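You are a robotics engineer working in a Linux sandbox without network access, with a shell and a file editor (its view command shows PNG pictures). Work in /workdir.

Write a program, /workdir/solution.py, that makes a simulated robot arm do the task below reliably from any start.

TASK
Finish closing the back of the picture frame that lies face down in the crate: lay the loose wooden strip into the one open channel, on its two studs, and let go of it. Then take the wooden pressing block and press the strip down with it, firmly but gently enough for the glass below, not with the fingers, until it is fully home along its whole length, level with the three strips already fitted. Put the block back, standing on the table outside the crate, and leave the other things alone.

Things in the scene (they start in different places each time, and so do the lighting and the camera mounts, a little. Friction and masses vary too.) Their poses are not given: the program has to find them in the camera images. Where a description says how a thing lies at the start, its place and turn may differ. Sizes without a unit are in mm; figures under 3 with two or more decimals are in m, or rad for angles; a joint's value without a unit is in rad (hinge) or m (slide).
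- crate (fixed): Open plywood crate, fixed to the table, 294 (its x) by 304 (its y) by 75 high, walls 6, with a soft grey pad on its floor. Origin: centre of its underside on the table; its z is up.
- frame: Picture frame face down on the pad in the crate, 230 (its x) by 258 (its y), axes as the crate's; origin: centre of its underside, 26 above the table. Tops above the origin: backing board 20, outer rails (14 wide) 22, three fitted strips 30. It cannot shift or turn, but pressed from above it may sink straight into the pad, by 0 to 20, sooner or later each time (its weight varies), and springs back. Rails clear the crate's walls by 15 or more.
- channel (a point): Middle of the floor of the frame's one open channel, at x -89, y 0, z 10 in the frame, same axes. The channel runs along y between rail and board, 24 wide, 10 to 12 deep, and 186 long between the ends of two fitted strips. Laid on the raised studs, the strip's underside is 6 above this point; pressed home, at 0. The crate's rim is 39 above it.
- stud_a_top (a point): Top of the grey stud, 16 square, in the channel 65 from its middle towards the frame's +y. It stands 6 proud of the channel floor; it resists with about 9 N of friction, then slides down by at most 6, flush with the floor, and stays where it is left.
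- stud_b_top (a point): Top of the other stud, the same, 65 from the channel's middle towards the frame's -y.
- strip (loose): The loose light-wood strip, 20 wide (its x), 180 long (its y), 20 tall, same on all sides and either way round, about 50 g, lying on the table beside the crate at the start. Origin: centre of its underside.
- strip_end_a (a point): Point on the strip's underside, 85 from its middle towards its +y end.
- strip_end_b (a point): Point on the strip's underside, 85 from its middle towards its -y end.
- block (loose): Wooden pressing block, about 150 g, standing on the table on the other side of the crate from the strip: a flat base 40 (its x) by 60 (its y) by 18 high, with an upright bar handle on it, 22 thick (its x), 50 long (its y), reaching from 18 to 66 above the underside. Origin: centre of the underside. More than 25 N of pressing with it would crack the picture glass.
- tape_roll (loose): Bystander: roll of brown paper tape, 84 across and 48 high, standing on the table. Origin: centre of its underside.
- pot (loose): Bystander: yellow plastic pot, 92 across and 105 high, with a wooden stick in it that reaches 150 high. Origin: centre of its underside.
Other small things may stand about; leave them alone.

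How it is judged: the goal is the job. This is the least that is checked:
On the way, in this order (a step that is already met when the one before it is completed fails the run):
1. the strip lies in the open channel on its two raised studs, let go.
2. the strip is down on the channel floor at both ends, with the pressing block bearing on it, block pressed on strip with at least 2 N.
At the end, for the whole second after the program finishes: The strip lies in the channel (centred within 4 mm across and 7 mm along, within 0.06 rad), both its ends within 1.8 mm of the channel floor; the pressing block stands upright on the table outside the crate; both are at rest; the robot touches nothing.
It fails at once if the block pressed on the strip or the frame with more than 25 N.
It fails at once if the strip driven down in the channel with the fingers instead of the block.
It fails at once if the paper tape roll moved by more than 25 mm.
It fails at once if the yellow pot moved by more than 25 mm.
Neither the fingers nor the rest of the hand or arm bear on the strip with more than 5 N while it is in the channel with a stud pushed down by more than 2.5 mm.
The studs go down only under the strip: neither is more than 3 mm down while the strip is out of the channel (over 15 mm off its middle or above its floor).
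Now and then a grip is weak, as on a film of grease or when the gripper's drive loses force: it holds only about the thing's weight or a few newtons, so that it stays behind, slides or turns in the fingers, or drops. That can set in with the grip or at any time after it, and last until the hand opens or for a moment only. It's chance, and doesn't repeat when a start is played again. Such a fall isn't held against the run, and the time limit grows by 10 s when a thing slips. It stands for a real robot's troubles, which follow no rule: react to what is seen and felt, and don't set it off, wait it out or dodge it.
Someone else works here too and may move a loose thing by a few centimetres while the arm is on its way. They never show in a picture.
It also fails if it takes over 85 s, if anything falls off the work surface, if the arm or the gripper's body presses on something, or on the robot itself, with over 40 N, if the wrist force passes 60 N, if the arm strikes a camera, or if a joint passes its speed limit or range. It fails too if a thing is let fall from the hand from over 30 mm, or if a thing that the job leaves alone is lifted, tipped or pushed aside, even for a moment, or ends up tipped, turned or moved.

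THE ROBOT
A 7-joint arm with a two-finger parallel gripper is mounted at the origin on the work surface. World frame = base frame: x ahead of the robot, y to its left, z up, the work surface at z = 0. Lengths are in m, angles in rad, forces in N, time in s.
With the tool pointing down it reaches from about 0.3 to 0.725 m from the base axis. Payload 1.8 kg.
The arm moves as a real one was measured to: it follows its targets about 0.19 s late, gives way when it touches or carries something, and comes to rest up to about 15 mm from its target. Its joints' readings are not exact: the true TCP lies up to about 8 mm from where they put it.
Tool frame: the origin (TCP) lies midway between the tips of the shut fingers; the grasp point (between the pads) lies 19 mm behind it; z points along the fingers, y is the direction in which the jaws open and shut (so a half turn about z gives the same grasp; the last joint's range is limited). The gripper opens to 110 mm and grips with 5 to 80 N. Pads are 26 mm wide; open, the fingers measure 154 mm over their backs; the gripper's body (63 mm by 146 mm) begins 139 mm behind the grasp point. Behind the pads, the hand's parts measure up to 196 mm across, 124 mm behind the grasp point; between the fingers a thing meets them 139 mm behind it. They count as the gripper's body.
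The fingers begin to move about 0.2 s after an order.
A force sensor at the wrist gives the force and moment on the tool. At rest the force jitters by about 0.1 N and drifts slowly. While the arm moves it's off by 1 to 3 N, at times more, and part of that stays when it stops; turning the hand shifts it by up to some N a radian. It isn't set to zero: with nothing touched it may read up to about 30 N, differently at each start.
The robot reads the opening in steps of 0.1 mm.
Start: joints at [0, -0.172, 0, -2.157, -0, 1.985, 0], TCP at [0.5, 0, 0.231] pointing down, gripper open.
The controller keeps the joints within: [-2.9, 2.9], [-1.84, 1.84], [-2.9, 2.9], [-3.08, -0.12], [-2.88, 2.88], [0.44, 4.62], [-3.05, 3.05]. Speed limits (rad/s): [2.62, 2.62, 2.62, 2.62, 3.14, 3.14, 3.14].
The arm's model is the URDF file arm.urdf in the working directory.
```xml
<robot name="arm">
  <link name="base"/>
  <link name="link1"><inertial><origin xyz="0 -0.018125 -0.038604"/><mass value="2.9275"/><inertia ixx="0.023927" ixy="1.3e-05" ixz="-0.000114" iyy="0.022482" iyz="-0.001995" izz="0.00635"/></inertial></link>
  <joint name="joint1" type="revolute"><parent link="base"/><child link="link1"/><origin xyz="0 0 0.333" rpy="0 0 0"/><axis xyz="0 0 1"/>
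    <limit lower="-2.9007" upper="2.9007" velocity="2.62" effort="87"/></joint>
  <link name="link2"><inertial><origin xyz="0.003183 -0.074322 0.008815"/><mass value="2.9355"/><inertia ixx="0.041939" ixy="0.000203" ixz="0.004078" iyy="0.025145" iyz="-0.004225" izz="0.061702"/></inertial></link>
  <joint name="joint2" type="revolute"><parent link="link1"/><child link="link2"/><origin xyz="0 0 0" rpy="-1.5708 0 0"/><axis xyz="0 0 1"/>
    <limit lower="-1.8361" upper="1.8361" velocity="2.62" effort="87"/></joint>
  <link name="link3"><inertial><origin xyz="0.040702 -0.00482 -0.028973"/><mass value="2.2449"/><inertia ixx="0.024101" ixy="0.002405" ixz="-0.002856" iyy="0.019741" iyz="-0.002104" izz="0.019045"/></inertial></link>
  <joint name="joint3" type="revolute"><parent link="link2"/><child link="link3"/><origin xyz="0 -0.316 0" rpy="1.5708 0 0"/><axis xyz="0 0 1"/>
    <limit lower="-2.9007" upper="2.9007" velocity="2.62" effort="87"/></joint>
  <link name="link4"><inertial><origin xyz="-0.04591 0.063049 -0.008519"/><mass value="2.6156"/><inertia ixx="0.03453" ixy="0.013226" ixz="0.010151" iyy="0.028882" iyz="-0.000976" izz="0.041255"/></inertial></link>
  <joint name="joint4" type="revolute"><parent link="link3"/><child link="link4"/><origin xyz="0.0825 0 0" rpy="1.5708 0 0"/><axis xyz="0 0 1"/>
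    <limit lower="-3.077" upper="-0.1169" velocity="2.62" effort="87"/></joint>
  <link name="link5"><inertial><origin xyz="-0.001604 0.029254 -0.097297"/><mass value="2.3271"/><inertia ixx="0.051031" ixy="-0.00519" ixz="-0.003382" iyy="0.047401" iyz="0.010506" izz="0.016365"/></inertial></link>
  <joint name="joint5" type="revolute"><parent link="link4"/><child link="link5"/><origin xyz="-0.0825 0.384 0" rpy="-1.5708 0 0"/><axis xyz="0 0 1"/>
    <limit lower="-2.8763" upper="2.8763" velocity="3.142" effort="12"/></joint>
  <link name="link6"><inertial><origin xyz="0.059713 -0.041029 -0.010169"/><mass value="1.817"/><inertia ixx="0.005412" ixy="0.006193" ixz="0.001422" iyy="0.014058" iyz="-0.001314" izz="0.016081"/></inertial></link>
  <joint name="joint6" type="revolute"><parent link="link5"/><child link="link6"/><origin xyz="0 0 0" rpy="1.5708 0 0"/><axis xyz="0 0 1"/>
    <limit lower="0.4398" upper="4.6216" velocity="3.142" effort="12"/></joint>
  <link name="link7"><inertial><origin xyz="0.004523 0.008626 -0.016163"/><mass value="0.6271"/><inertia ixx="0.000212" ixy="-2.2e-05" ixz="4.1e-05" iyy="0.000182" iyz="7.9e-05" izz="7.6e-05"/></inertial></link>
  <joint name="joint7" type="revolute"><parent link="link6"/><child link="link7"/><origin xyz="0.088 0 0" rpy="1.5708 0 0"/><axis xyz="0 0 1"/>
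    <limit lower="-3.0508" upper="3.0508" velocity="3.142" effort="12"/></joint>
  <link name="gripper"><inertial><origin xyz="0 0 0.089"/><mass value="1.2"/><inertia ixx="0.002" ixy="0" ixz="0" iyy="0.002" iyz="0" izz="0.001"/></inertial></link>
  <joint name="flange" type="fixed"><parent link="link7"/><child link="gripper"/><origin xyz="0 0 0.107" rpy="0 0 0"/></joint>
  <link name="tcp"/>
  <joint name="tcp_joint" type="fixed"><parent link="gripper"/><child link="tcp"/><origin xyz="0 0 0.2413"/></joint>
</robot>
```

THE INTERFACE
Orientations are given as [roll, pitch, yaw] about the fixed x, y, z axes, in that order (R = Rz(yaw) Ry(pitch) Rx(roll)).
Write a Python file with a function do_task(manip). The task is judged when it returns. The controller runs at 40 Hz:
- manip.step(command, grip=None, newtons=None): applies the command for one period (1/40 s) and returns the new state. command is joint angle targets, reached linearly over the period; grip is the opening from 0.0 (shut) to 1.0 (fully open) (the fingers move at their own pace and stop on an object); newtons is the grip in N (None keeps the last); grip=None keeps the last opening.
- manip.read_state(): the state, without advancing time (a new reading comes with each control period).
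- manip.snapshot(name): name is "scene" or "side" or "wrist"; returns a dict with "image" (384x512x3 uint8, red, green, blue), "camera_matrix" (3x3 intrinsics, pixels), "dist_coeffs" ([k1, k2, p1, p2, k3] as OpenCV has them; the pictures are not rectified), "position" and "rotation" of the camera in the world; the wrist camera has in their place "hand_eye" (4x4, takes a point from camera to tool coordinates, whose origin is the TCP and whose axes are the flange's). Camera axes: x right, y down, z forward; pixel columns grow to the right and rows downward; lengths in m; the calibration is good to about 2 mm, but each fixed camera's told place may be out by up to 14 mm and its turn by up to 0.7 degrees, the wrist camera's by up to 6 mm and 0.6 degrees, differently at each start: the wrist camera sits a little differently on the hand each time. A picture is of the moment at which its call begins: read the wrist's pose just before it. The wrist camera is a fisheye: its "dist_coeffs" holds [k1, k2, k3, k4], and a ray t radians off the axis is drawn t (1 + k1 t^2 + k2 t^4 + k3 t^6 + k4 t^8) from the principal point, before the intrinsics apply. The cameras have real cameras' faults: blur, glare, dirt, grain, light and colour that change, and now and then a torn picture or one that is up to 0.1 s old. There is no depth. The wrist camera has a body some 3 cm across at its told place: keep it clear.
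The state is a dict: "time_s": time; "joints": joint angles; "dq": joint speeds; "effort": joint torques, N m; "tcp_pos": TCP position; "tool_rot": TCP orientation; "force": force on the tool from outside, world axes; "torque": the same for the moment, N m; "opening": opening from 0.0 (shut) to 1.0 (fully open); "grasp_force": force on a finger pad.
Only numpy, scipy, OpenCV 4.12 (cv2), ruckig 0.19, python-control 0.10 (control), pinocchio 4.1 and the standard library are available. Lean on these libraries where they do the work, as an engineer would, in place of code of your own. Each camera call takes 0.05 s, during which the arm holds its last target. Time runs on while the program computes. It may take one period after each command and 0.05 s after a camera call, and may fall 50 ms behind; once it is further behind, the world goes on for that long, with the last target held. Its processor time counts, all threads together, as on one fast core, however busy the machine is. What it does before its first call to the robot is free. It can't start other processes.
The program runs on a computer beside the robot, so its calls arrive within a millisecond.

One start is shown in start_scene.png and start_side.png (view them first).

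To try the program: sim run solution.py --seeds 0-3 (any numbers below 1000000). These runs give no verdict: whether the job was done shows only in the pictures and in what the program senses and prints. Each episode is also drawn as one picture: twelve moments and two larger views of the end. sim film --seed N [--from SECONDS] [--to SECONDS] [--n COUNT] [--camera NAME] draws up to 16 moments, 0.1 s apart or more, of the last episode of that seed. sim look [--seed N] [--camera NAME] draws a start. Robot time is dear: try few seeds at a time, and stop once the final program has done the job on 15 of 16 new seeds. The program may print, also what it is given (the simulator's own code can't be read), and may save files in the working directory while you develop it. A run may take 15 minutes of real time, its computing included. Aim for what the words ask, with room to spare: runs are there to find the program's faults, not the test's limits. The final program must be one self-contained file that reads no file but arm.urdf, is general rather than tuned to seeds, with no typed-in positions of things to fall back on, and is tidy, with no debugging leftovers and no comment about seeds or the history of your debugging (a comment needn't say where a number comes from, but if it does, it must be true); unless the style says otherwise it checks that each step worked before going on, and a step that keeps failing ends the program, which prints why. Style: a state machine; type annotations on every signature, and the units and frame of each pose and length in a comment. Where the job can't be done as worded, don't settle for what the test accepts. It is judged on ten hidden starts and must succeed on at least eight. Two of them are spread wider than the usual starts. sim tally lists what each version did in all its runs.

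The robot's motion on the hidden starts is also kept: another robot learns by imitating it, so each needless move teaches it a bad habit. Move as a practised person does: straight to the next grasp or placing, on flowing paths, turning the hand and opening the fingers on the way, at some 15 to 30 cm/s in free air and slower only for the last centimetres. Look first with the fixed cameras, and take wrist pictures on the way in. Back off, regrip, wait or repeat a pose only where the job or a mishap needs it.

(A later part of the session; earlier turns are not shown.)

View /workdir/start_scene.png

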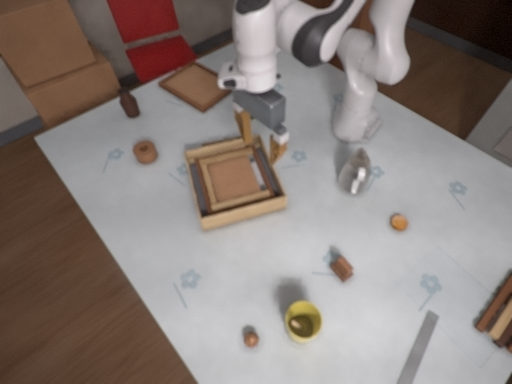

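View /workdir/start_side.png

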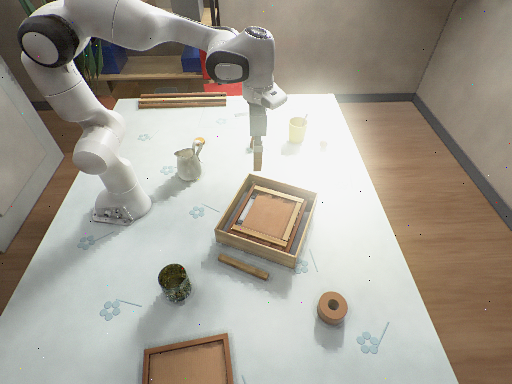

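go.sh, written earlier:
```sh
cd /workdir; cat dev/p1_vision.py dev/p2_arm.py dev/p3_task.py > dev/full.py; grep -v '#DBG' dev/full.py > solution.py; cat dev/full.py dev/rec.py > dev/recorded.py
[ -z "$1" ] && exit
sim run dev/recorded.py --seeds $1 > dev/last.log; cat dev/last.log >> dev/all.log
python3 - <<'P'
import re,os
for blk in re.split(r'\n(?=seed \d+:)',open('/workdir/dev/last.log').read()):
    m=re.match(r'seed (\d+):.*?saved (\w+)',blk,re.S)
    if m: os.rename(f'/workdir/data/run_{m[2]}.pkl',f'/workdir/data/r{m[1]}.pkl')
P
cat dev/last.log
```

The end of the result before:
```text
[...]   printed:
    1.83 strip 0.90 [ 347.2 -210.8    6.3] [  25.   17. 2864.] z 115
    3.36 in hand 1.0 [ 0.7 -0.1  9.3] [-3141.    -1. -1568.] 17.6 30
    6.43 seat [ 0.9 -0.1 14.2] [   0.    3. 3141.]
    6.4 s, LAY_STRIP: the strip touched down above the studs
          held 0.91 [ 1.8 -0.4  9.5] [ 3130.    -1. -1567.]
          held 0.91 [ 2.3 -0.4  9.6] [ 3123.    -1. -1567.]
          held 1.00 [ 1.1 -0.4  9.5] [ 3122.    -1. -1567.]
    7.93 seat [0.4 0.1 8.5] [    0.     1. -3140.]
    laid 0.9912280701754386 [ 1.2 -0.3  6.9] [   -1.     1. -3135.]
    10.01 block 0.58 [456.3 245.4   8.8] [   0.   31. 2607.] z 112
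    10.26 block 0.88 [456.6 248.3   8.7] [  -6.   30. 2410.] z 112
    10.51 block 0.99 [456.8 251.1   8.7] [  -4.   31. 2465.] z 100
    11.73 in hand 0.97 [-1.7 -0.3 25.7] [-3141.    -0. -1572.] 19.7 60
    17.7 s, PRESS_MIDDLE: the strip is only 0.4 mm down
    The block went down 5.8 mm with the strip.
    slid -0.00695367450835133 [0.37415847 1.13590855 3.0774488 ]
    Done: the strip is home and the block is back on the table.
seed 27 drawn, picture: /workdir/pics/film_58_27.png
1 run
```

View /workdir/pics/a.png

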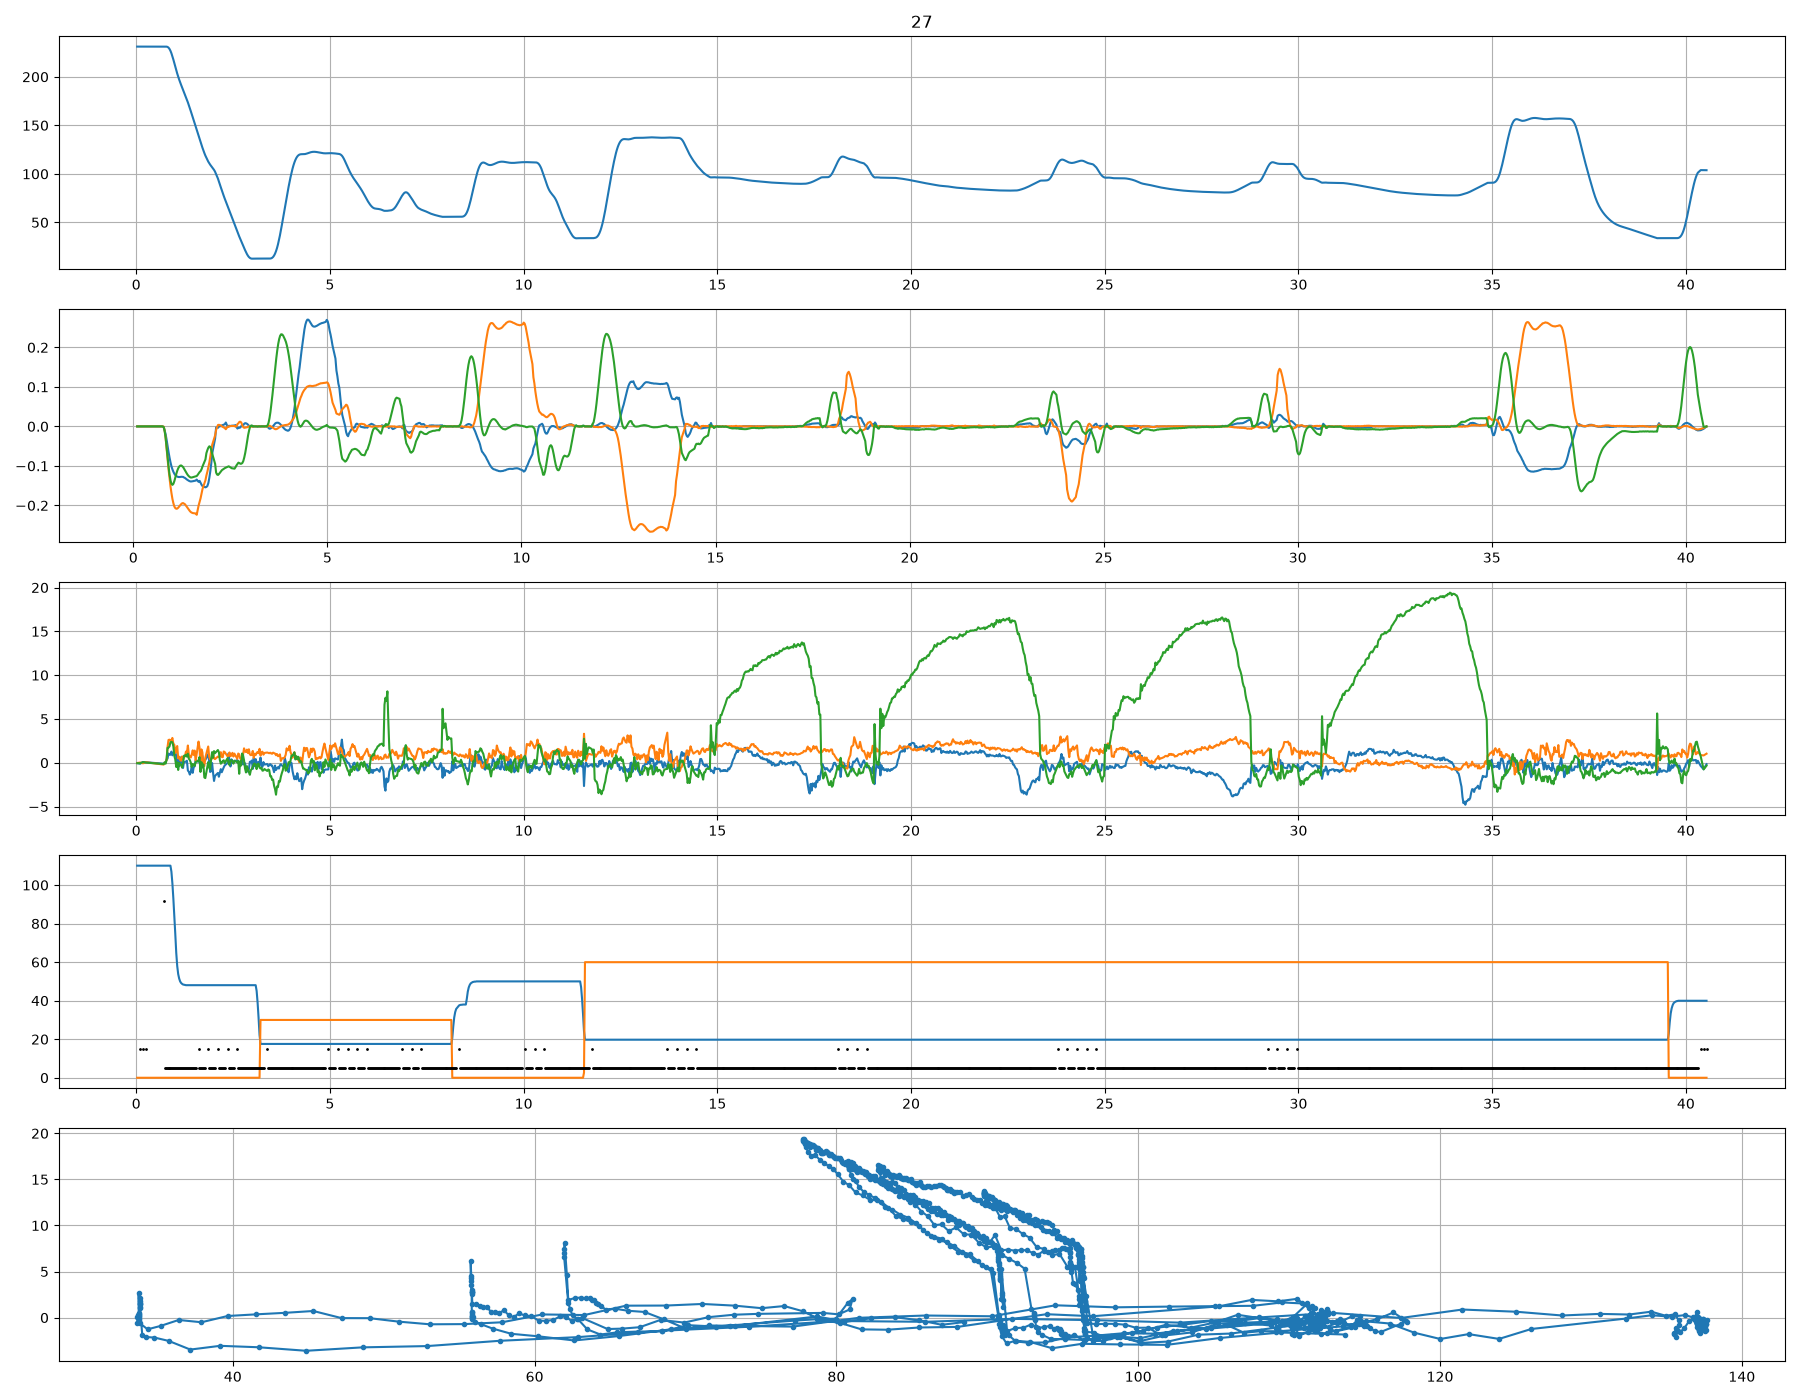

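```bash
cd /workdir && bash dev/go.sh; awk 'length>120' solution.py | wc -l; python3 -m pyflakes solution.py; grep -n -i -E 'DBG|fm\(|seed' solution.py; wc -l solution.py; sim tally; sed -n 1,480p solution.py
```

```bash
cd /workdir && sed -n 480,860p solution.py
```

```bash
cd /workdir && sed -n 860,1400p solution.py
```

```text
0
1334 solution.py
versions 1-5: 29 runs
version 6, dev/recorded.py: 6 runs, on seeds 4-9; peak wrist force 20 N, highest fall 1 mm, largest shift of a thing to be left alone 0 mm
version 7, dev/recorded.py: 8 runs, on seeds 10-17; peak wrist force 20 N, highest fall 0 mm, largest shift of a thing to be left alone 0 mm
version 8, dev/recorded.py: 6 runs, on seeds 12-13,16-19; peak wrist force 20 N, highest fall 0 mm, largest shift of a thing to be left alone 0 mm
version 9, dev/recorded.py: 1 runs, on seeds 20; peak wrist force 19 N, highest fall 20 mm, largest shift of a thing to be left alone 0 mm
version 10, dev/recorded.py: 1 runs, on seeds 21; peak wrist force 19 N, highest fall 42 mm, largest shift of a thing to be left alone 0 mm
version 11, dev/recorded.py: 1 runs, on seeds 22; peak wrist force 20 N, highest fall 7 mm, largest shift of a thing to be left alone 0 mm
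version 12, dev/recorded.py: 1 runs, on seeds 23; peak wrist force 20 N, highest fall 38 mm, largest shift of a thing to be left alone 0 mm
version 13, dev/recorded.py: 1 runs, on seeds 24; peak wrist force 19 N, highest fall 0 mm, largest shift of a thing to be left alone 0 mm
version 14, dev/recorded.py: 1 runs, on seeds 25; peak wrist force 9 N, highest fall 83 mm, largest shift of a thing to be left alone 0 mm
version 15, dev/recorded.py: 1 runs, on seeds 26; peak wrist force 19 N, highest fall 15 mm, largest shift of a thing to be left alone 0 mm
version 16, dev/recorded.py: 1 runs, on seeds 22; peak wrist force 19 N, highest fall 0 mm, largest shift of a thing to be left alone 0 mm
version 17, dev/recorded.py: 1 runs, on seeds 27; peak wrist force 19 N, highest fall 0 mm, largest shift of a thing to be left alone 0 mm
The program as it stands hasn't run.
"""Lay the loose strip into the picture frame's open channel and press it home with the block.

Units are m, rad, s and N throughout; px where a comment says so.
A "pose" is a 4x4 matrix taking a thing's own coordinates to the world (robot base) frame,
unless its comment names another frame. The tool frame has its origin at the TCP, z along the
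fingers and y across the jaws.
"""
from __future__ import annotations

import itertools
from collections import deque
from collections.abc import Callable, Sequence
from dataclasses import dataclass
from enum import Enum, auto
from functools import lru_cache
from typing import Any

import cv2
import numpy as np
import pinocchio as pin
import ruckig
from scipy.optimize import linprog

Array = np.ndarray
cv2.setNumThreads(1)


# ------------------------------------------------------------------------------------ geometry

def make_pose(position: Sequence[float], yaw: float = 0.0, pitch: float = 0.0, roll: float = 0.0) -> Array:
    """Pose from a position (m) and fixed-axis angles (rad), all in the parent frame."""
    pose = np.eye(4)
    pose[:3, :3] = pin.rpy.rpyToMatrix(float(roll), float(pitch), float(yaw))
    pose[:3, 3] = position
    return pose


def transform(pose: Array, points: Array) -> Array:
    """Points (m, ...x3) taken from the pose's own frame to its parent frame."""
    return points @ pose[:3, :3].T + pose[:3, 3]


def relative(base: Array, pose: Array) -> Array:
    """`pose` expressed in the frame of `base`."""
    return np.linalg.solve(base, pose)


def yaw_of(pose: Array) -> float:
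    """Turn (rad) about the parent's z axis, judged by the pose's y axis."""
    return float(np.arctan2(-pose[0, 1], pose[1, 1]))


def half_turn(angle: float) -> float:
    """The angle (rad) reduced by half turns to within a quarter turn of zero."""
    return (angle + np.pi / 2) % np.pi - np.pi / 2


def unit(vectors: Array) -> Array:
    """The vectors (...x3) scaled to length one."""
    return vectors / (np.linalg.norm(vectors, axis=-1, keepdims=True) + 1e-12)


def box(x: tuple[float, float], y: tuple[float, float], z: tuple[float, float]) -> Array:
    """The 8 corners (m) of a box with the given extents (m), in the order that FACES expects."""
    return np.array(list(itertools.product(x, y, z)))


FACES = {"-x": (0, 1, 3, 2), "+x": (4, 5, 7, 6), "-y": (0, 1, 5, 4),
         "+y": (2, 3, 7, 6), "-z": (0, 2, 6, 4), "+z": (1, 3, 7, 5)}


def face_planes(solid: Array) -> Array:
    """Outward unit normal and offset (m) of each face of an 8-cornered convex solid (6x4)."""
    corners = solid[list(FACES.values())]
    normals = unit(np.cross(corners[:, 2] - corners[:, 0], corners[:, 3] - corners[:, 1]))
    normals *= np.sign(np.sum(normals * (corners.mean(1) - solid.mean(0)), axis=1))[:, None]
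    return np.c_[normals, np.sum(normals * corners.mean(1), axis=1)]


def edge_samples(solid: Array, lightness: float = 0.0, only: str | None = None, gap: float = 0.004) -> Array:
    """Points about `gap` (m) apart on the solid's edges, or on those of the face `only`.

    A row holds the point (m, the solid's frame), the edge's direction, the normals of its two
    faces, and `lightness`: how much lighter (+) or darker (-) than its background the solid is.
    """
    normals = dict(zip(FACES, face_planes(solid)[:, :3]))
    rows = []
    for first, second in itertools.combinations(FACES, 2):
        shared = sorted(set(FACES[first]) & set(FACES[second]))
        if shared and only in (None, first, second):
            start, end = solid[shared]
            length = np.linalg.norm(end - start)
            count = max(round(length / gap), min(6, int(length / 0.003)))
            for share in (np.arange(count) + 1) / (count + 1):
                rows.append(np.r_[start + share * (end - start), unit(end - start),
                                  normals[first], normals[second], lightness])
    return np.array(rows)


class Shape:
    """A rigid thing made of convex solids (m, its own frame), with the edges that are looked for."""

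    def __init__(self, solids: Sequence[Array], edges: Sequence[Array] = (), plain: bool = False) -> None:
        self.solids = np.array(solids)
        self.planes = np.array([face_planes(solid) for solid in solids])
        self.edges = np.vstack(edges) if edges else np.empty((0, 13))
        self.plain = plain  # all of one colour, so an edge doesn't show against the thing itself

    def blocks(self, eye: Array, points: Array, margin: float = 0.0, reach: float = 1.0) -> Array:
        """Which sight lines from `eye` to `points` (m, own frame) pass within `margin` (m) of it.

        The lines are followed for `reach` times their length.
        """
        normals = self.planes[..., :3]
        room = (self.planes[..., 3] + margin - normals @ eye)[..., None]
        closing = normals @ (points - eye).T + 1e-12
        crossing = room / closing
        enter = np.where(closing < 0, crossing, 0.0).max(axis=1)
        leave = np.where(closing > 0, crossing, reach).min(axis=1)
        return (enter < leave).any(axis=0)


def cylinder(radius: float, height: float) -> Shape:
    """An upright cylinder (m) standing on its own origin, approximated by crossed slabs."""
    slab = box((-radius, radius), (-radius / 4, radius / 4), (0.0, height))
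    return Shape([transform(make_pose([0, 0, 0], turn), slab) for turn in np.arange(6) * np.pi / 6])


Placed = tuple[Shape, Array]  # a shape and its pose in the world


# --------------------------------------------------------- the things (m, each in its own frame)

STRIP_SIZE = 0.020        # width and height
HANDLE_WIDTH = 0.022
BLOCK_HEIGHT = 0.066
CRATE_HEIGHT = 0.075
CRATE_HALF = np.array([0.147, 0.152])
FRAME_HEIGHT = 0.026      # of the frame's origin above the table
STUD_TRAVEL = 0.006
CHANNEL = make_pose([-0.089, 0.0, 0.010])  # middle of the channel's floor, in the picture frame

STRIP_BOX = box((-0.010, 0.010), (-0.090, 0.090), (0.0, STRIP_SIZE))
STRIP = Shape([STRIP_BOX], [edge_samples(STRIP_BOX)])
STRIP_OVER_WOOD = Shape([STRIP_BOX], [edge_samples(STRIP_BOX, lightness=1.5)])

BLOCK_BOXES = [box((-0.020, 0.020), (-0.030, 0.030), (0.0, 0.018)),
               box((-0.011, 0.011), (-0.025, 0.025), (0.018, BLOCK_HEIGHT))]
BLOCK_BOXES[0][1::2] *= [0.97, 0.92, 1.0]  # the upper edges are rounded off
BLOCK_BOXES[1][1::2] *= [0.85, 0.80, 1.0]
BLOCK = Shape(BLOCK_BOXES, [edge_samples(solid, gap=0.003) for solid in BLOCK_BOXES], plain=True)
BLOCK_OVER_WOOD = Shape(BLOCK_BOXES, [edge_samples(solid, -2.0, gap=0.003) for solid in BLOCK_BOXES], plain=True)

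# Round things that could be taken for the block: the tape roll, and anything small and squat.
ROUND_THINGS = [cylinder(0.041, 0.048), cylinder(0.023, 0.030)]

CRATE_BOX = box((-0.147, 0.147), (-0.152, 0.152), (0.0, CRATE_HEIGHT))
CRATE = Shape([CRATE_BOX], [edge_samples(CRATE_BOX, gap=0.010)])
CRATE_WALLS = Shape([box(x, (-0.152, 0.152), (0.0, CRATE_HEIGHT)) for x in ((-0.147, -0.141), (0.141, 0.147))]
                    + [box((-0.147, 0.147), y, (0.0, CRATE_HEIGHT)) for y in ((-0.152, -0.146), (0.146, 0.152))])

# The picture frame's parts, in its frame. It lies centred in the crate.
RAILS = Shape([box(x, (-0.129, 0.129), (0.0, 0.022)) for x in ((-0.115, -0.101), (0.101, 0.115))]
              + [box((-0.115, 0.115), y, (0.0, 0.022)) for y in ((-0.129, -0.115), (0.115, 0.129))])
FITTED_STRIPS = Shape([box((-0.101, 0.101), y, (0.010, 0.030)) for y in ((-0.113, -0.093), (0.093, 0.113))]
                      + [box((0.079, 0.099), (-0.090, 0.090), (0.010, 0.030))])
BOARD_BOX = box((-0.077, 0.077), (-0.091, 0.091), (0.010, 0.020))
FRAME_EDGES = np.vstack([edge_samples(box((-0.115, 0.115), (-0.129, 0.129), (0.0, 0.022)), 0.3, gap=0.007),
                         edge_samples(box((-0.115, -0.101), (-0.091, 0.091), (0.010, 0.022)), only="+x", gap=0.005),
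                         edge_samples(BOARD_BOX, only="-x", gap=0.005),
                         *(edge_samples(solid, 2.0, "+z", 0.007) for solid in FITTED_STRIPS.solids)])
FRAME = Shape([*RAILS.solids, *FITTED_STRIPS.solids, BOARD_BOX], [FRAME_EDGES[FRAME_EDGES[:, 5] == 0]])  # level edges

# Everything in the crate that a thing can come to rest on, in the crate's frame.
SUPPORTS = np.array([*CRATE_WALLS.solids, box((-0.141, 0.141), (-0.146, 0.146), (0.0, FRAME_HEIGHT)),
                     box((-0.115, 0.115), (-0.129, 0.129), (0.0, FRAME_HEIGHT + CHANNEL[2, 3] + STUD_TRAVEL)),
                     *(FRAME.solids + [0.0, 0.0, FRAME_HEIGHT])])


def settle(shape: Shape, place: Array, supports: Array, may_roll: bool) -> Array:
    """The pose (crate frame) in which a shape rests at the x, y and yaw of `place` (crate frame).

    Its underside is the lowest plane that clears the boxes `supports` (m, crate frame). It may
    slope along its own y, as when one end lies on the rim, and along its x if `may_roll`.
    """
    flat = make_pose([*place[:2, 3], 0.0], yaw_of(place))
    half = (shape.solids.max(axis=(0, 1))[:2] - 0.003) * np.linalg.norm(place[:2, :2], axis=0)
    footprint = level_grid(np.zeros(3), tuple(half), 0.003)[::2].reshape(-1, 3)
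    points = transform(flat, footprint)[:, None, :2]
    over = np.all((points >= supports[:, 0, :2]) & (points <= supports[:, 7, :2]), axis=-1)
    ground = (over * supports[:, 7, 2]).max(axis=1)
    # Unknowns: the middle's height, and the rising and falling parts of the two slopes.
    plane = linprog([1.0] + [0.002] * 4, -np.c_[np.ones(len(ground)), footprint[:, :2], -footprint[:, :2]], -ground,
                    bounds=[(0.0, None)] + [(0.0, 0.4 * may_roll), (0.0, 0.7)] * 2).x
    across, along = np.arctan(plane[1:3] - plane[3:])
    return flat @ make_pose([0.0, 0.0, plane[0]], pitch=-across, roll=along)


def finger_solids(opening: float, length: float, tip: float, root: float) -> list[Array]:
    """The fingers' last `length` as wedges, `tip` to `root` thick, `opening` apart (all m, tool frame)."""
    wedge = box((-0.013, 0.013), (0.0, 1.0), (-length, -0.001))
    wedge[:, 1] = opening / 2 + wedge[:, 1] * np.tile([root, tip], 4)
    return [wedge, wedge * [1, -1, 1]]


@lru_cache(maxsize=None)
def hand_shape(opening: float, from_wrist: bool) -> Shape:
    """What of the hand (m, tool frame) can hide things from a camera, at an `opening` (m)."""
    carriage = box((-0.016, 0.016), (opening / 2 + 0.002, opening / 2 + 0.038), (-0.158, -0.120))
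    if from_wrist:
        body = [box((-0.150, 0.018), (-0.120, 0.120), (-0.160, -0.158))]
    else:
        body = [box((-0.035, 0.035), (-0.080, 0.080), (-0.240, -0.150)),
                box((-0.060, 0.100), (-0.060, 0.060), (-0.420, -0.220))]
    return Shape(finger_solids(opening, 0.122, 0.005, 0.044) + [carriage, carriage * [1, -1, 1]] + body)


# -------------------------------------------------------------------------------------- vision

@dataclass
class Sighting:
    """Where a thing was seen (pose in the world) and how well the picture agrees, from 0 to 1."""
    pose: Array
    quality: float


class View:
    """One picture, with the camera's pose and the hand's at the moment it was taken."""

    def __init__(self, shot: dict[str, Any], tool: Array, opening: float, mount: Array) -> None:
        """`tool` is the TCP's pose, `opening` in m; `mount` (tool frame) corrects the told hand-eye."""
        self.fisheye = "hand_eye" in shot
        self.matrix, self.distortion = shot["camera_matrix"], shot["dist_coeffs"]
        self.tool = tool
        self.hand: Placed = (hand_shape(round(opening, 3), self.fisheye), tool)
        if self.fisheye:
            self.pose = tool @ mount @ shot["hand_eye"]
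        else:
            self.pose = make_pose(shot["position"], *shot["rotation"][::-1])
        self.eye = self.pose[:3, 3]  # m, world
        self.layers = self.split_colours(shot["image"].astype(np.float32))

    def split_colours(self, image: Array) -> Array:
        """Warmth (red less blue), lightness and redness (red less green); the table has 0, 1 and 0."""
        image = cv2.GaussianBlur(image, (0, 0), 0.7)
        spots = level_grid(np.array([0.5, 0.0, 0.0]), (0.3, 0.55), 0.025).reshape(-1, 3)
        spots = spots[~self.hidden(spots, [self.hand], 0.003)]
        colours = sample(image, self.project(spots)[None])[0] + 1.0
        colours = colours[colours[:, 2] >= np.median(colours[:, 2])]
        tint = np.median(colours / colours[:, 1:2], axis=0)
        white = tint * np.median(colours[:, 1])
        return cv2.transform(image, np.array([[1.0, 0.0, -1.0], [0.3, 0.5, 0.2], [1.0, -1.0, 0.0]]) / white)

    def project(self, points: Array) -> Array:
        """Pixel positions (px, ...x2) of points (m, world, ...x3)."""
        x, y, z = np.moveaxis((points - self.eye) @ self.pose[:3, :3], -1, 0)
        if self.fisheye:
            radius = np.hypot(x, y) + 1e-12
            angle = np.arctan2(radius, z)
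            scale = angle * np.polyval([*self.distortion[::-1], 1.0], angle ** 2) / radius
            x, y = x * scale, y * scale
        else:
            k1, k2, p1, p2, k3 = self.distortion
            x, y = x / z, y / z
            r2 = x * x + y * y
            scale = np.polyval([k3, k2, k1, 1.0], r2) + 2 * (p1 * y + p2 * x)
            x, y = x * scale + p2 * r2, y * scale + p1 * r2
        return np.stack([x, y], axis=-1) * self.matrix.diagonal()[:2] + self.matrix[:2, 2]

    def hidden(self, points: Array, things: Sequence[Placed], margin: float) -> Array:
        """Which points (m, world) lie behind one of the things, each grown by `margin` (m)."""
        result = np.zeros(len(points), bool)
        for shape, pose in things:
            back = np.linalg.inv(pose)
            result |= shape.blocks(transform(back, self.eye), transform(back, points), margin)
        return result

    def shadow(self, things: Sequence[Placed], grid: Array) -> Array:
        """Mask of the cells of a level grid (m, world) that the things cover, seen from here."""
        origin, cell = grid[0, 0], grid[1, 0, 0] - grid[0, 0, 0]
        mask = np.zeros(grid.shape[:2], np.uint8)
        for shape, pose in things:
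            rays = transform(pose, shape.solids) - self.eye
            hits = self.eye + rays * (origin[2] - self.eye[2]) / np.minimum(rays[..., 2:], -0.01)
            for corners in np.round((hits - origin)[..., 1::-1] / cell * 16).astype(np.int32):
                cv2.fillConvexPoly(mask, cv2.convexHull(corners), 1, shift=4)
        return mask

    def wood_map(self, grid: Array, covers: Sequence[Placed]) -> tuple[Array, Array]:
        """How wood-coloured (0 to 1) each cell of a level grid (m, world) looks, and if it is in view."""
        warmth, light, redness = np.moveaxis(sample(self.layers, self.project(grid)), -1, 0)
        covered = cv2.dilate(self.shadow([self.hand, *covers], grid), disc(1 if self.fisheye else 4))
        seen = ((covered == 0) & (light > 0)).astype(np.float32)
        wood = np.clip((np.minimum(warmth, 3 * redness) / (light + 0.1) - 0.05) / 0.2, 0, 1) * seen
        return wood, seen


def sample(image: Array, pixels: Array) -> Array:
    """The image's values at a 2-D array of pixel positions (px); zero outside it."""
    return cv2.remap(image, pixels.astype(np.float32), None, cv2.INTER_LINEAR)


def disc(radius: int) -> Array:
    """Round structuring element; `radius` in grid cells."""
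    return cv2.getStructuringElement(cv2.MORPH_ELLIPSE, (2 * radius + 1, 2 * radius + 1))


def level_grid(centre: Array, half: tuple[float, float], cell: float) -> Array:
    """Level grid of points (m, world) reaching `half` (m) along x and y, `cell` (m) apart."""
    x, y = (np.arange(-round(h / cell), round(h / cell) + 1) * cell for h in half)
    return np.stack(np.broadcast_arrays(x[:, None], y[None], 0.0), axis=-1) + centre


def match_silhouette(views: Sequence[View], shape: Shape, near: Array, yaws: Sequence[float],
                     span: float, covers: Sequence[Placed]) -> Sighting:
    """Best level pose within `span` (m) of `near` (m, world): wood inside the outline, none around it.

    `yaws` (rad, world) are the turns tried.
    """
    cell = 0.004  # m
    height = shape.solids[..., 2].max()
    centre = near + [0.0, 0.0, height / 2]
    size = np.linalg.norm(shape.solids[..., :2], axis=-1).max() + height / 2 + 0.012
    stencil, area = level_grid(centre, (size, size), cell), level_grid(centre, (size + span, size + span), cell)
    maps = [view.wood_map(area, covers) for view in views]
    best = Sighting(make_pose(near), -1.0)
    for yaw in yaws:
        total, weights = 0.0, 0.1 * len(views)
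        for view, (wood, seen) in zip(views, maps):
            inside = view.shadow([(shape, make_pose(near, yaw))], stencil)
            around = cv2.dilate(inside, disc(4)) - cv2.dilate(inside, disc(1))
            wood_in, seen_in, wood_out, seen_out = (
                cv2.matchTemplate(layer, mask / np.float32(max(mask.sum(), 1)), cv2.TM_CCORR)
                for mask in (inside, around) for layer in (wood, seen))
            score = wood_in / np.maximum(seen_in, 0.5) - wood_out / np.maximum(seen_out, 0.2)
            weight = seen_in ** 2
            if not view.fisheye:  # a fixed camera's told pose is rough, so its match may lie a little off
                score, weight = (cv2.dilate(score, disc(round(0.015 / cell))) * 0.9 + score * 0.1), weight / 2
            total, weights = total + weight * score, weights + weight
        _, quality, _, (column, row) = cv2.minMaxLoc(total / weights)
        if quality > best.quality:
            best = Sighting(make_pose(near + area[row, column] - stencil[0, 0], yaw), quality)
    return best


def edge_field(layers: Sequence[Array], full: float) -> Array:
    """Edges of some grid maps as vectors at twice the edge's angle; length 1 for a step of `full` per cell."""
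    slopes = [(cv2.Sobel(layer, -1, 1, 0) + 1j * cv2.Sobel(layer, -1, 0, 1)) / 8 for layer in layers]
    field = sum(slope ** 2 for slope in slopes)
    field /= np.abs(field) + full ** 2
    return np.dstack([field.real, field.imag]).astype(np.float32)


def match_edges(view: View, shape: Shape, near: Array, span: float, scenery: Sequence[Placed]) -> list[Sighting]:
    """The best few level poses within `span` (m) of `near` (m, world), judged by edges alone.

    This finds wood lying on wood. Edges that the `scenery` accounts for count for little.
    """
    cell = 0.002  # m
    height, radius = shape.solids[..., 2].max(), np.linalg.norm(shape.solids[..., :2], axis=-1).max()
    centre, size = near + [0.0, 0.0, height / 2], radius + height / 2
    stencil, area = level_grid(centre, (size, size), cell), level_grid(centre, (size + span, size + span), cell)
    _, light, redness = cv2.split(cv2.GaussianBlur(sample(view.layers, view.project(area)), (0, 0), 0.6))
    field = edge_field([np.log(light + 0.1), 2.0 * redness / (light + 0.1)], 0.03)
    field[cv2.dilate(view.shadow([view.hand], area), disc(1)) > 0] = 0.0
    for thing, pose in scenery:
        for solid in thing.solids:
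            known = edge_field([view.shadow([(Shape([solid]), pose)], area).astype(np.float32)], 0.1)
            field[np.sum(field * cv2.blur(known, (3, 3)), axis=-1) > 0.2] *= 0.3
    matches = []
    for yaw in np.arange(0.0, np.pi, 0.004 / radius):
        template = edge_field([view.shadow([(shape, make_pose(near, yaw))], stencil).astype(np.float32)], 0.1)
        _, score, _, (column, row) = cv2.minMaxLoc(cv2.matchTemplate(field, template, cv2.TM_CCORR))
        pose = make_pose(near + area[row, column] - stencil[0, 0], yaw)
        matches.append(Sighting(pose, score / np.sum(template ** 2)))
    return sorted(matches, key=lambda match: -match.quality)[:3]


def looks_round(views: Sequence[View], match: Sighting, covers: Sequence[Placed]) -> bool:
    """Whether a round thing explains a matched silhouette clearly better."""
    return any(match_silhouette(views, rival, match.pose[:3, 3], [0.0], 0.03, covers).quality > 1.18 * match.quality
               for rival in ROUND_THINGS)


def outline(view: View, shape: Shape, pose: Array, covers: Sequence[Placed]) -> tuple[Array, Array]:
    """The shape's edge samples that are on its visible outline, and their outward directions (own frame)."""
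    eye = transform(np.linalg.inv(pose), view.eye)
    rays = shape.edges[:, :3] - eye
    rows = shape.edges[np.sum(rays * shape.edges[:, 6:9], axis=1) * np.sum(rays * shape.edges[:, 9:12], axis=1) < 0]
    outward = unit(np.cross(rows[:, :3] - eye, rows[:, 3:6]))
    outward *= np.sign(np.sum(outward * (rows[:, 6:9] + rows[:, 9:12]), axis=1))[:, None]
    hidden = shape.blocks(eye, rows[:, :3] + 0.001 * outward, reach=2.0 if shape.plain else 1.0)
    hidden |= view.hidden(transform(pose, rows[:, :3]), covers, 0.002)
    return rows[~hidden], outward[~hidden]


def edge_offsets(view: View, pose: Array, rows: Array, outward: Array, window: float) -> tuple[Array, Array, Array]:
    """For each outline point: how far out (px) the picture's edge is, its contrast, and the px per m there.

    The edge is sought `window` px to either side.
    """
    points = rows[:, :3]
    at, out, along = view.project(transform(pose, np.stack([points, points + 1e-3 * outward,
                                                            points + 1e-3 * rows[:, 3:6]])))
    steps = np.arange(-window - 1.0, window + 1.1, 0.5)
    line = at[:, None] + unit(out - at)[:, None] * steps[:, None]
    layers = sum(sample(view.layers, line + shift * unit(along - at)[:, None]) for shift in (-1.2, 0.0, 1.2)) / 3
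    drop = (layers[:, :-2] - layers[:, 2:]) / (layers[..., 1:2].mean(axis=1, keepdims=True) + 0.2)
    fall = drop[..., 0] + np.maximum(rows[:, 12:] * drop[..., 1], 0.0)
    hue = layers[..., 2] / (layers[..., 1] + 0.05)  # a dark thing is also redder, even against its own shadow
    fall = np.maximum(fall, np.minimum(rows[:, 12:], 0.0) * (hue[:, 2:] - hue[:, :-2]))
    is_peak = (fall[:, 1:-1] >= fall[:, :-2]) & (fall[:, 1:-1] > fall[:, 2:])
    index = np.argmax(is_peak * fall[:, 1:-1] * np.exp(-0.7 * (steps[2:-2] / window) ** 2), axis=1)
    each = np.arange(len(rows))
    before, peak, after = (fall[each, index + k] for k in range(3))
    offsets = steps[index + 2] + 0.25 * np.clip((after - before) / (2 * peak - before - after + 1e-9), -1, 1)
    return offsets, peak * is_peak[each, index], np.linalg.norm(out - at, axis=1) / 1e-3


def fit_outline(view: View, shape: Shape, guess: Array, spread: Sequence[float], covers: Sequence[Placed],
                windows: Sequence[float] = (5.0, 3.0, 2.0)) -> Sighting:
    """Refine a pose until the shape's outline lies on the picture's edges.

    `spread` is how far `guess` may be out along (m) and about (rad) the shape's own x, y and z;
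    `windows` (px) are the search widths of the successive passes.
    """
    pose, change, quality = guess, np.zeros(6), 0.0
    prior = np.diag(1.0 / np.square(spread))
    for window in windows:
        rows, outward = outline(view, shape, pose, covers)
        if len(rows) < 15:
            return Sighting(guess, 0.0)
        offsets, contrast, scale = edge_offsets(view, pose, rows, outward, window)
        jacobian = scale[:, None] * np.c_[outward, np.cross(rows[:, :3], outward)]
        trust = np.clip((contrast - 0.015) / 0.05, 0, 1)
        step = np.zeros(6)
        for tolerance in np.geomspace(window, window / 4, 4):
            weighted = jacobian.T * (trust / (1 + ((offsets - jacobian @ step) / tolerance) ** 2) ** 2)
            step = np.linalg.solve(weighted @ jacobian + prior, weighted @ offsets - prior @ change)
        change += step
        pose = guess @ pin.exp6(change).homogeneous
        quality = float(np.sum((trust > 0.3) & (np.abs(offsets - jacobian @ step) < 0.9)) / max(len(rows), 35))
    return Sighting(pose, quality)


def wood_patches(views: Sequence[View], height: float, covers: Sequence[Placed], fill: int, trim: int) -> list[Array]:
    """Patches (each Nx2, m, world x and y) where the cameras together see wood at `height` (m).

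    Gaps up to `fill` and parts up to `trim` grid cells in radius are ignored. The clear patches
    come first, then the faint ones, which may hold them.
    """
    grid = level_grid(np.array([0.5, 0.0, height]), (0.5, 0.72), 0.005)
    wood, seen = np.sum([view.wood_map(grid, covers) for view in views], axis=0)
    patches = []
    for share in (0.62, 0.38):
        mask = (wood > share * np.maximum(seen, 1.0)).astype(np.uint8)
        mask = cv2.morphologyEx(cv2.morphologyEx(mask, cv2.MORPH_CLOSE, disc(fill)), cv2.MORPH_OPEN, disc(trim))
        for contour in cv2.findContours(mask, cv2.RETR_EXTERNAL, cv2.CHAIN_APPROX_NONE)[0]:
            patches.append(grid[contour[:, 0, 1], contour[:, 0, 0], :2].astype(np.float32))
    return patches


def wood_in_channel(view: View, crate: Array) -> float:
    """How warm the colour is where the open, grey channel would be for this crate pose (world)."""
    floor = transform(CHANNEL, level_grid(np.array([0.0, 0.0, FRAME_HEIGHT + 0.005]), (0.004, 0.08), 0.004))
    spots = transform(crate, floor).reshape(-1, 3)
    warmth, light, _ = sample(view.layers, view.project(spots)[None])[0].T
    seen = ~view.hidden(spots, [view.hand], 0.0)
    return float(np.mean(warmth[seen] / (light[seen] + 0.1))) if seen.any() else np.inf


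def locate_crate(views: Sequence[View]) -> Sighting | None:
    """The crate, turned the way the frame's open channel shows; the last view must be the wrist camera's."""
    patches = [cv2.minAreaRect(patch) for patch in wood_patches(views, 0.06, [], fill=3, trim=12)]
    patches = [patch for patch in patches if np.hypot(*patch[0]) < 0.9]
    if not patches:
        return None
    centre, _, degrees = min(patches, key=lambda patch: np.abs(patch[1] - 2 * CRATE_HALF).sum())
    wrist = views[-1]
    yaws = np.radians(degrees + np.arange(-12, 13, 4))
```

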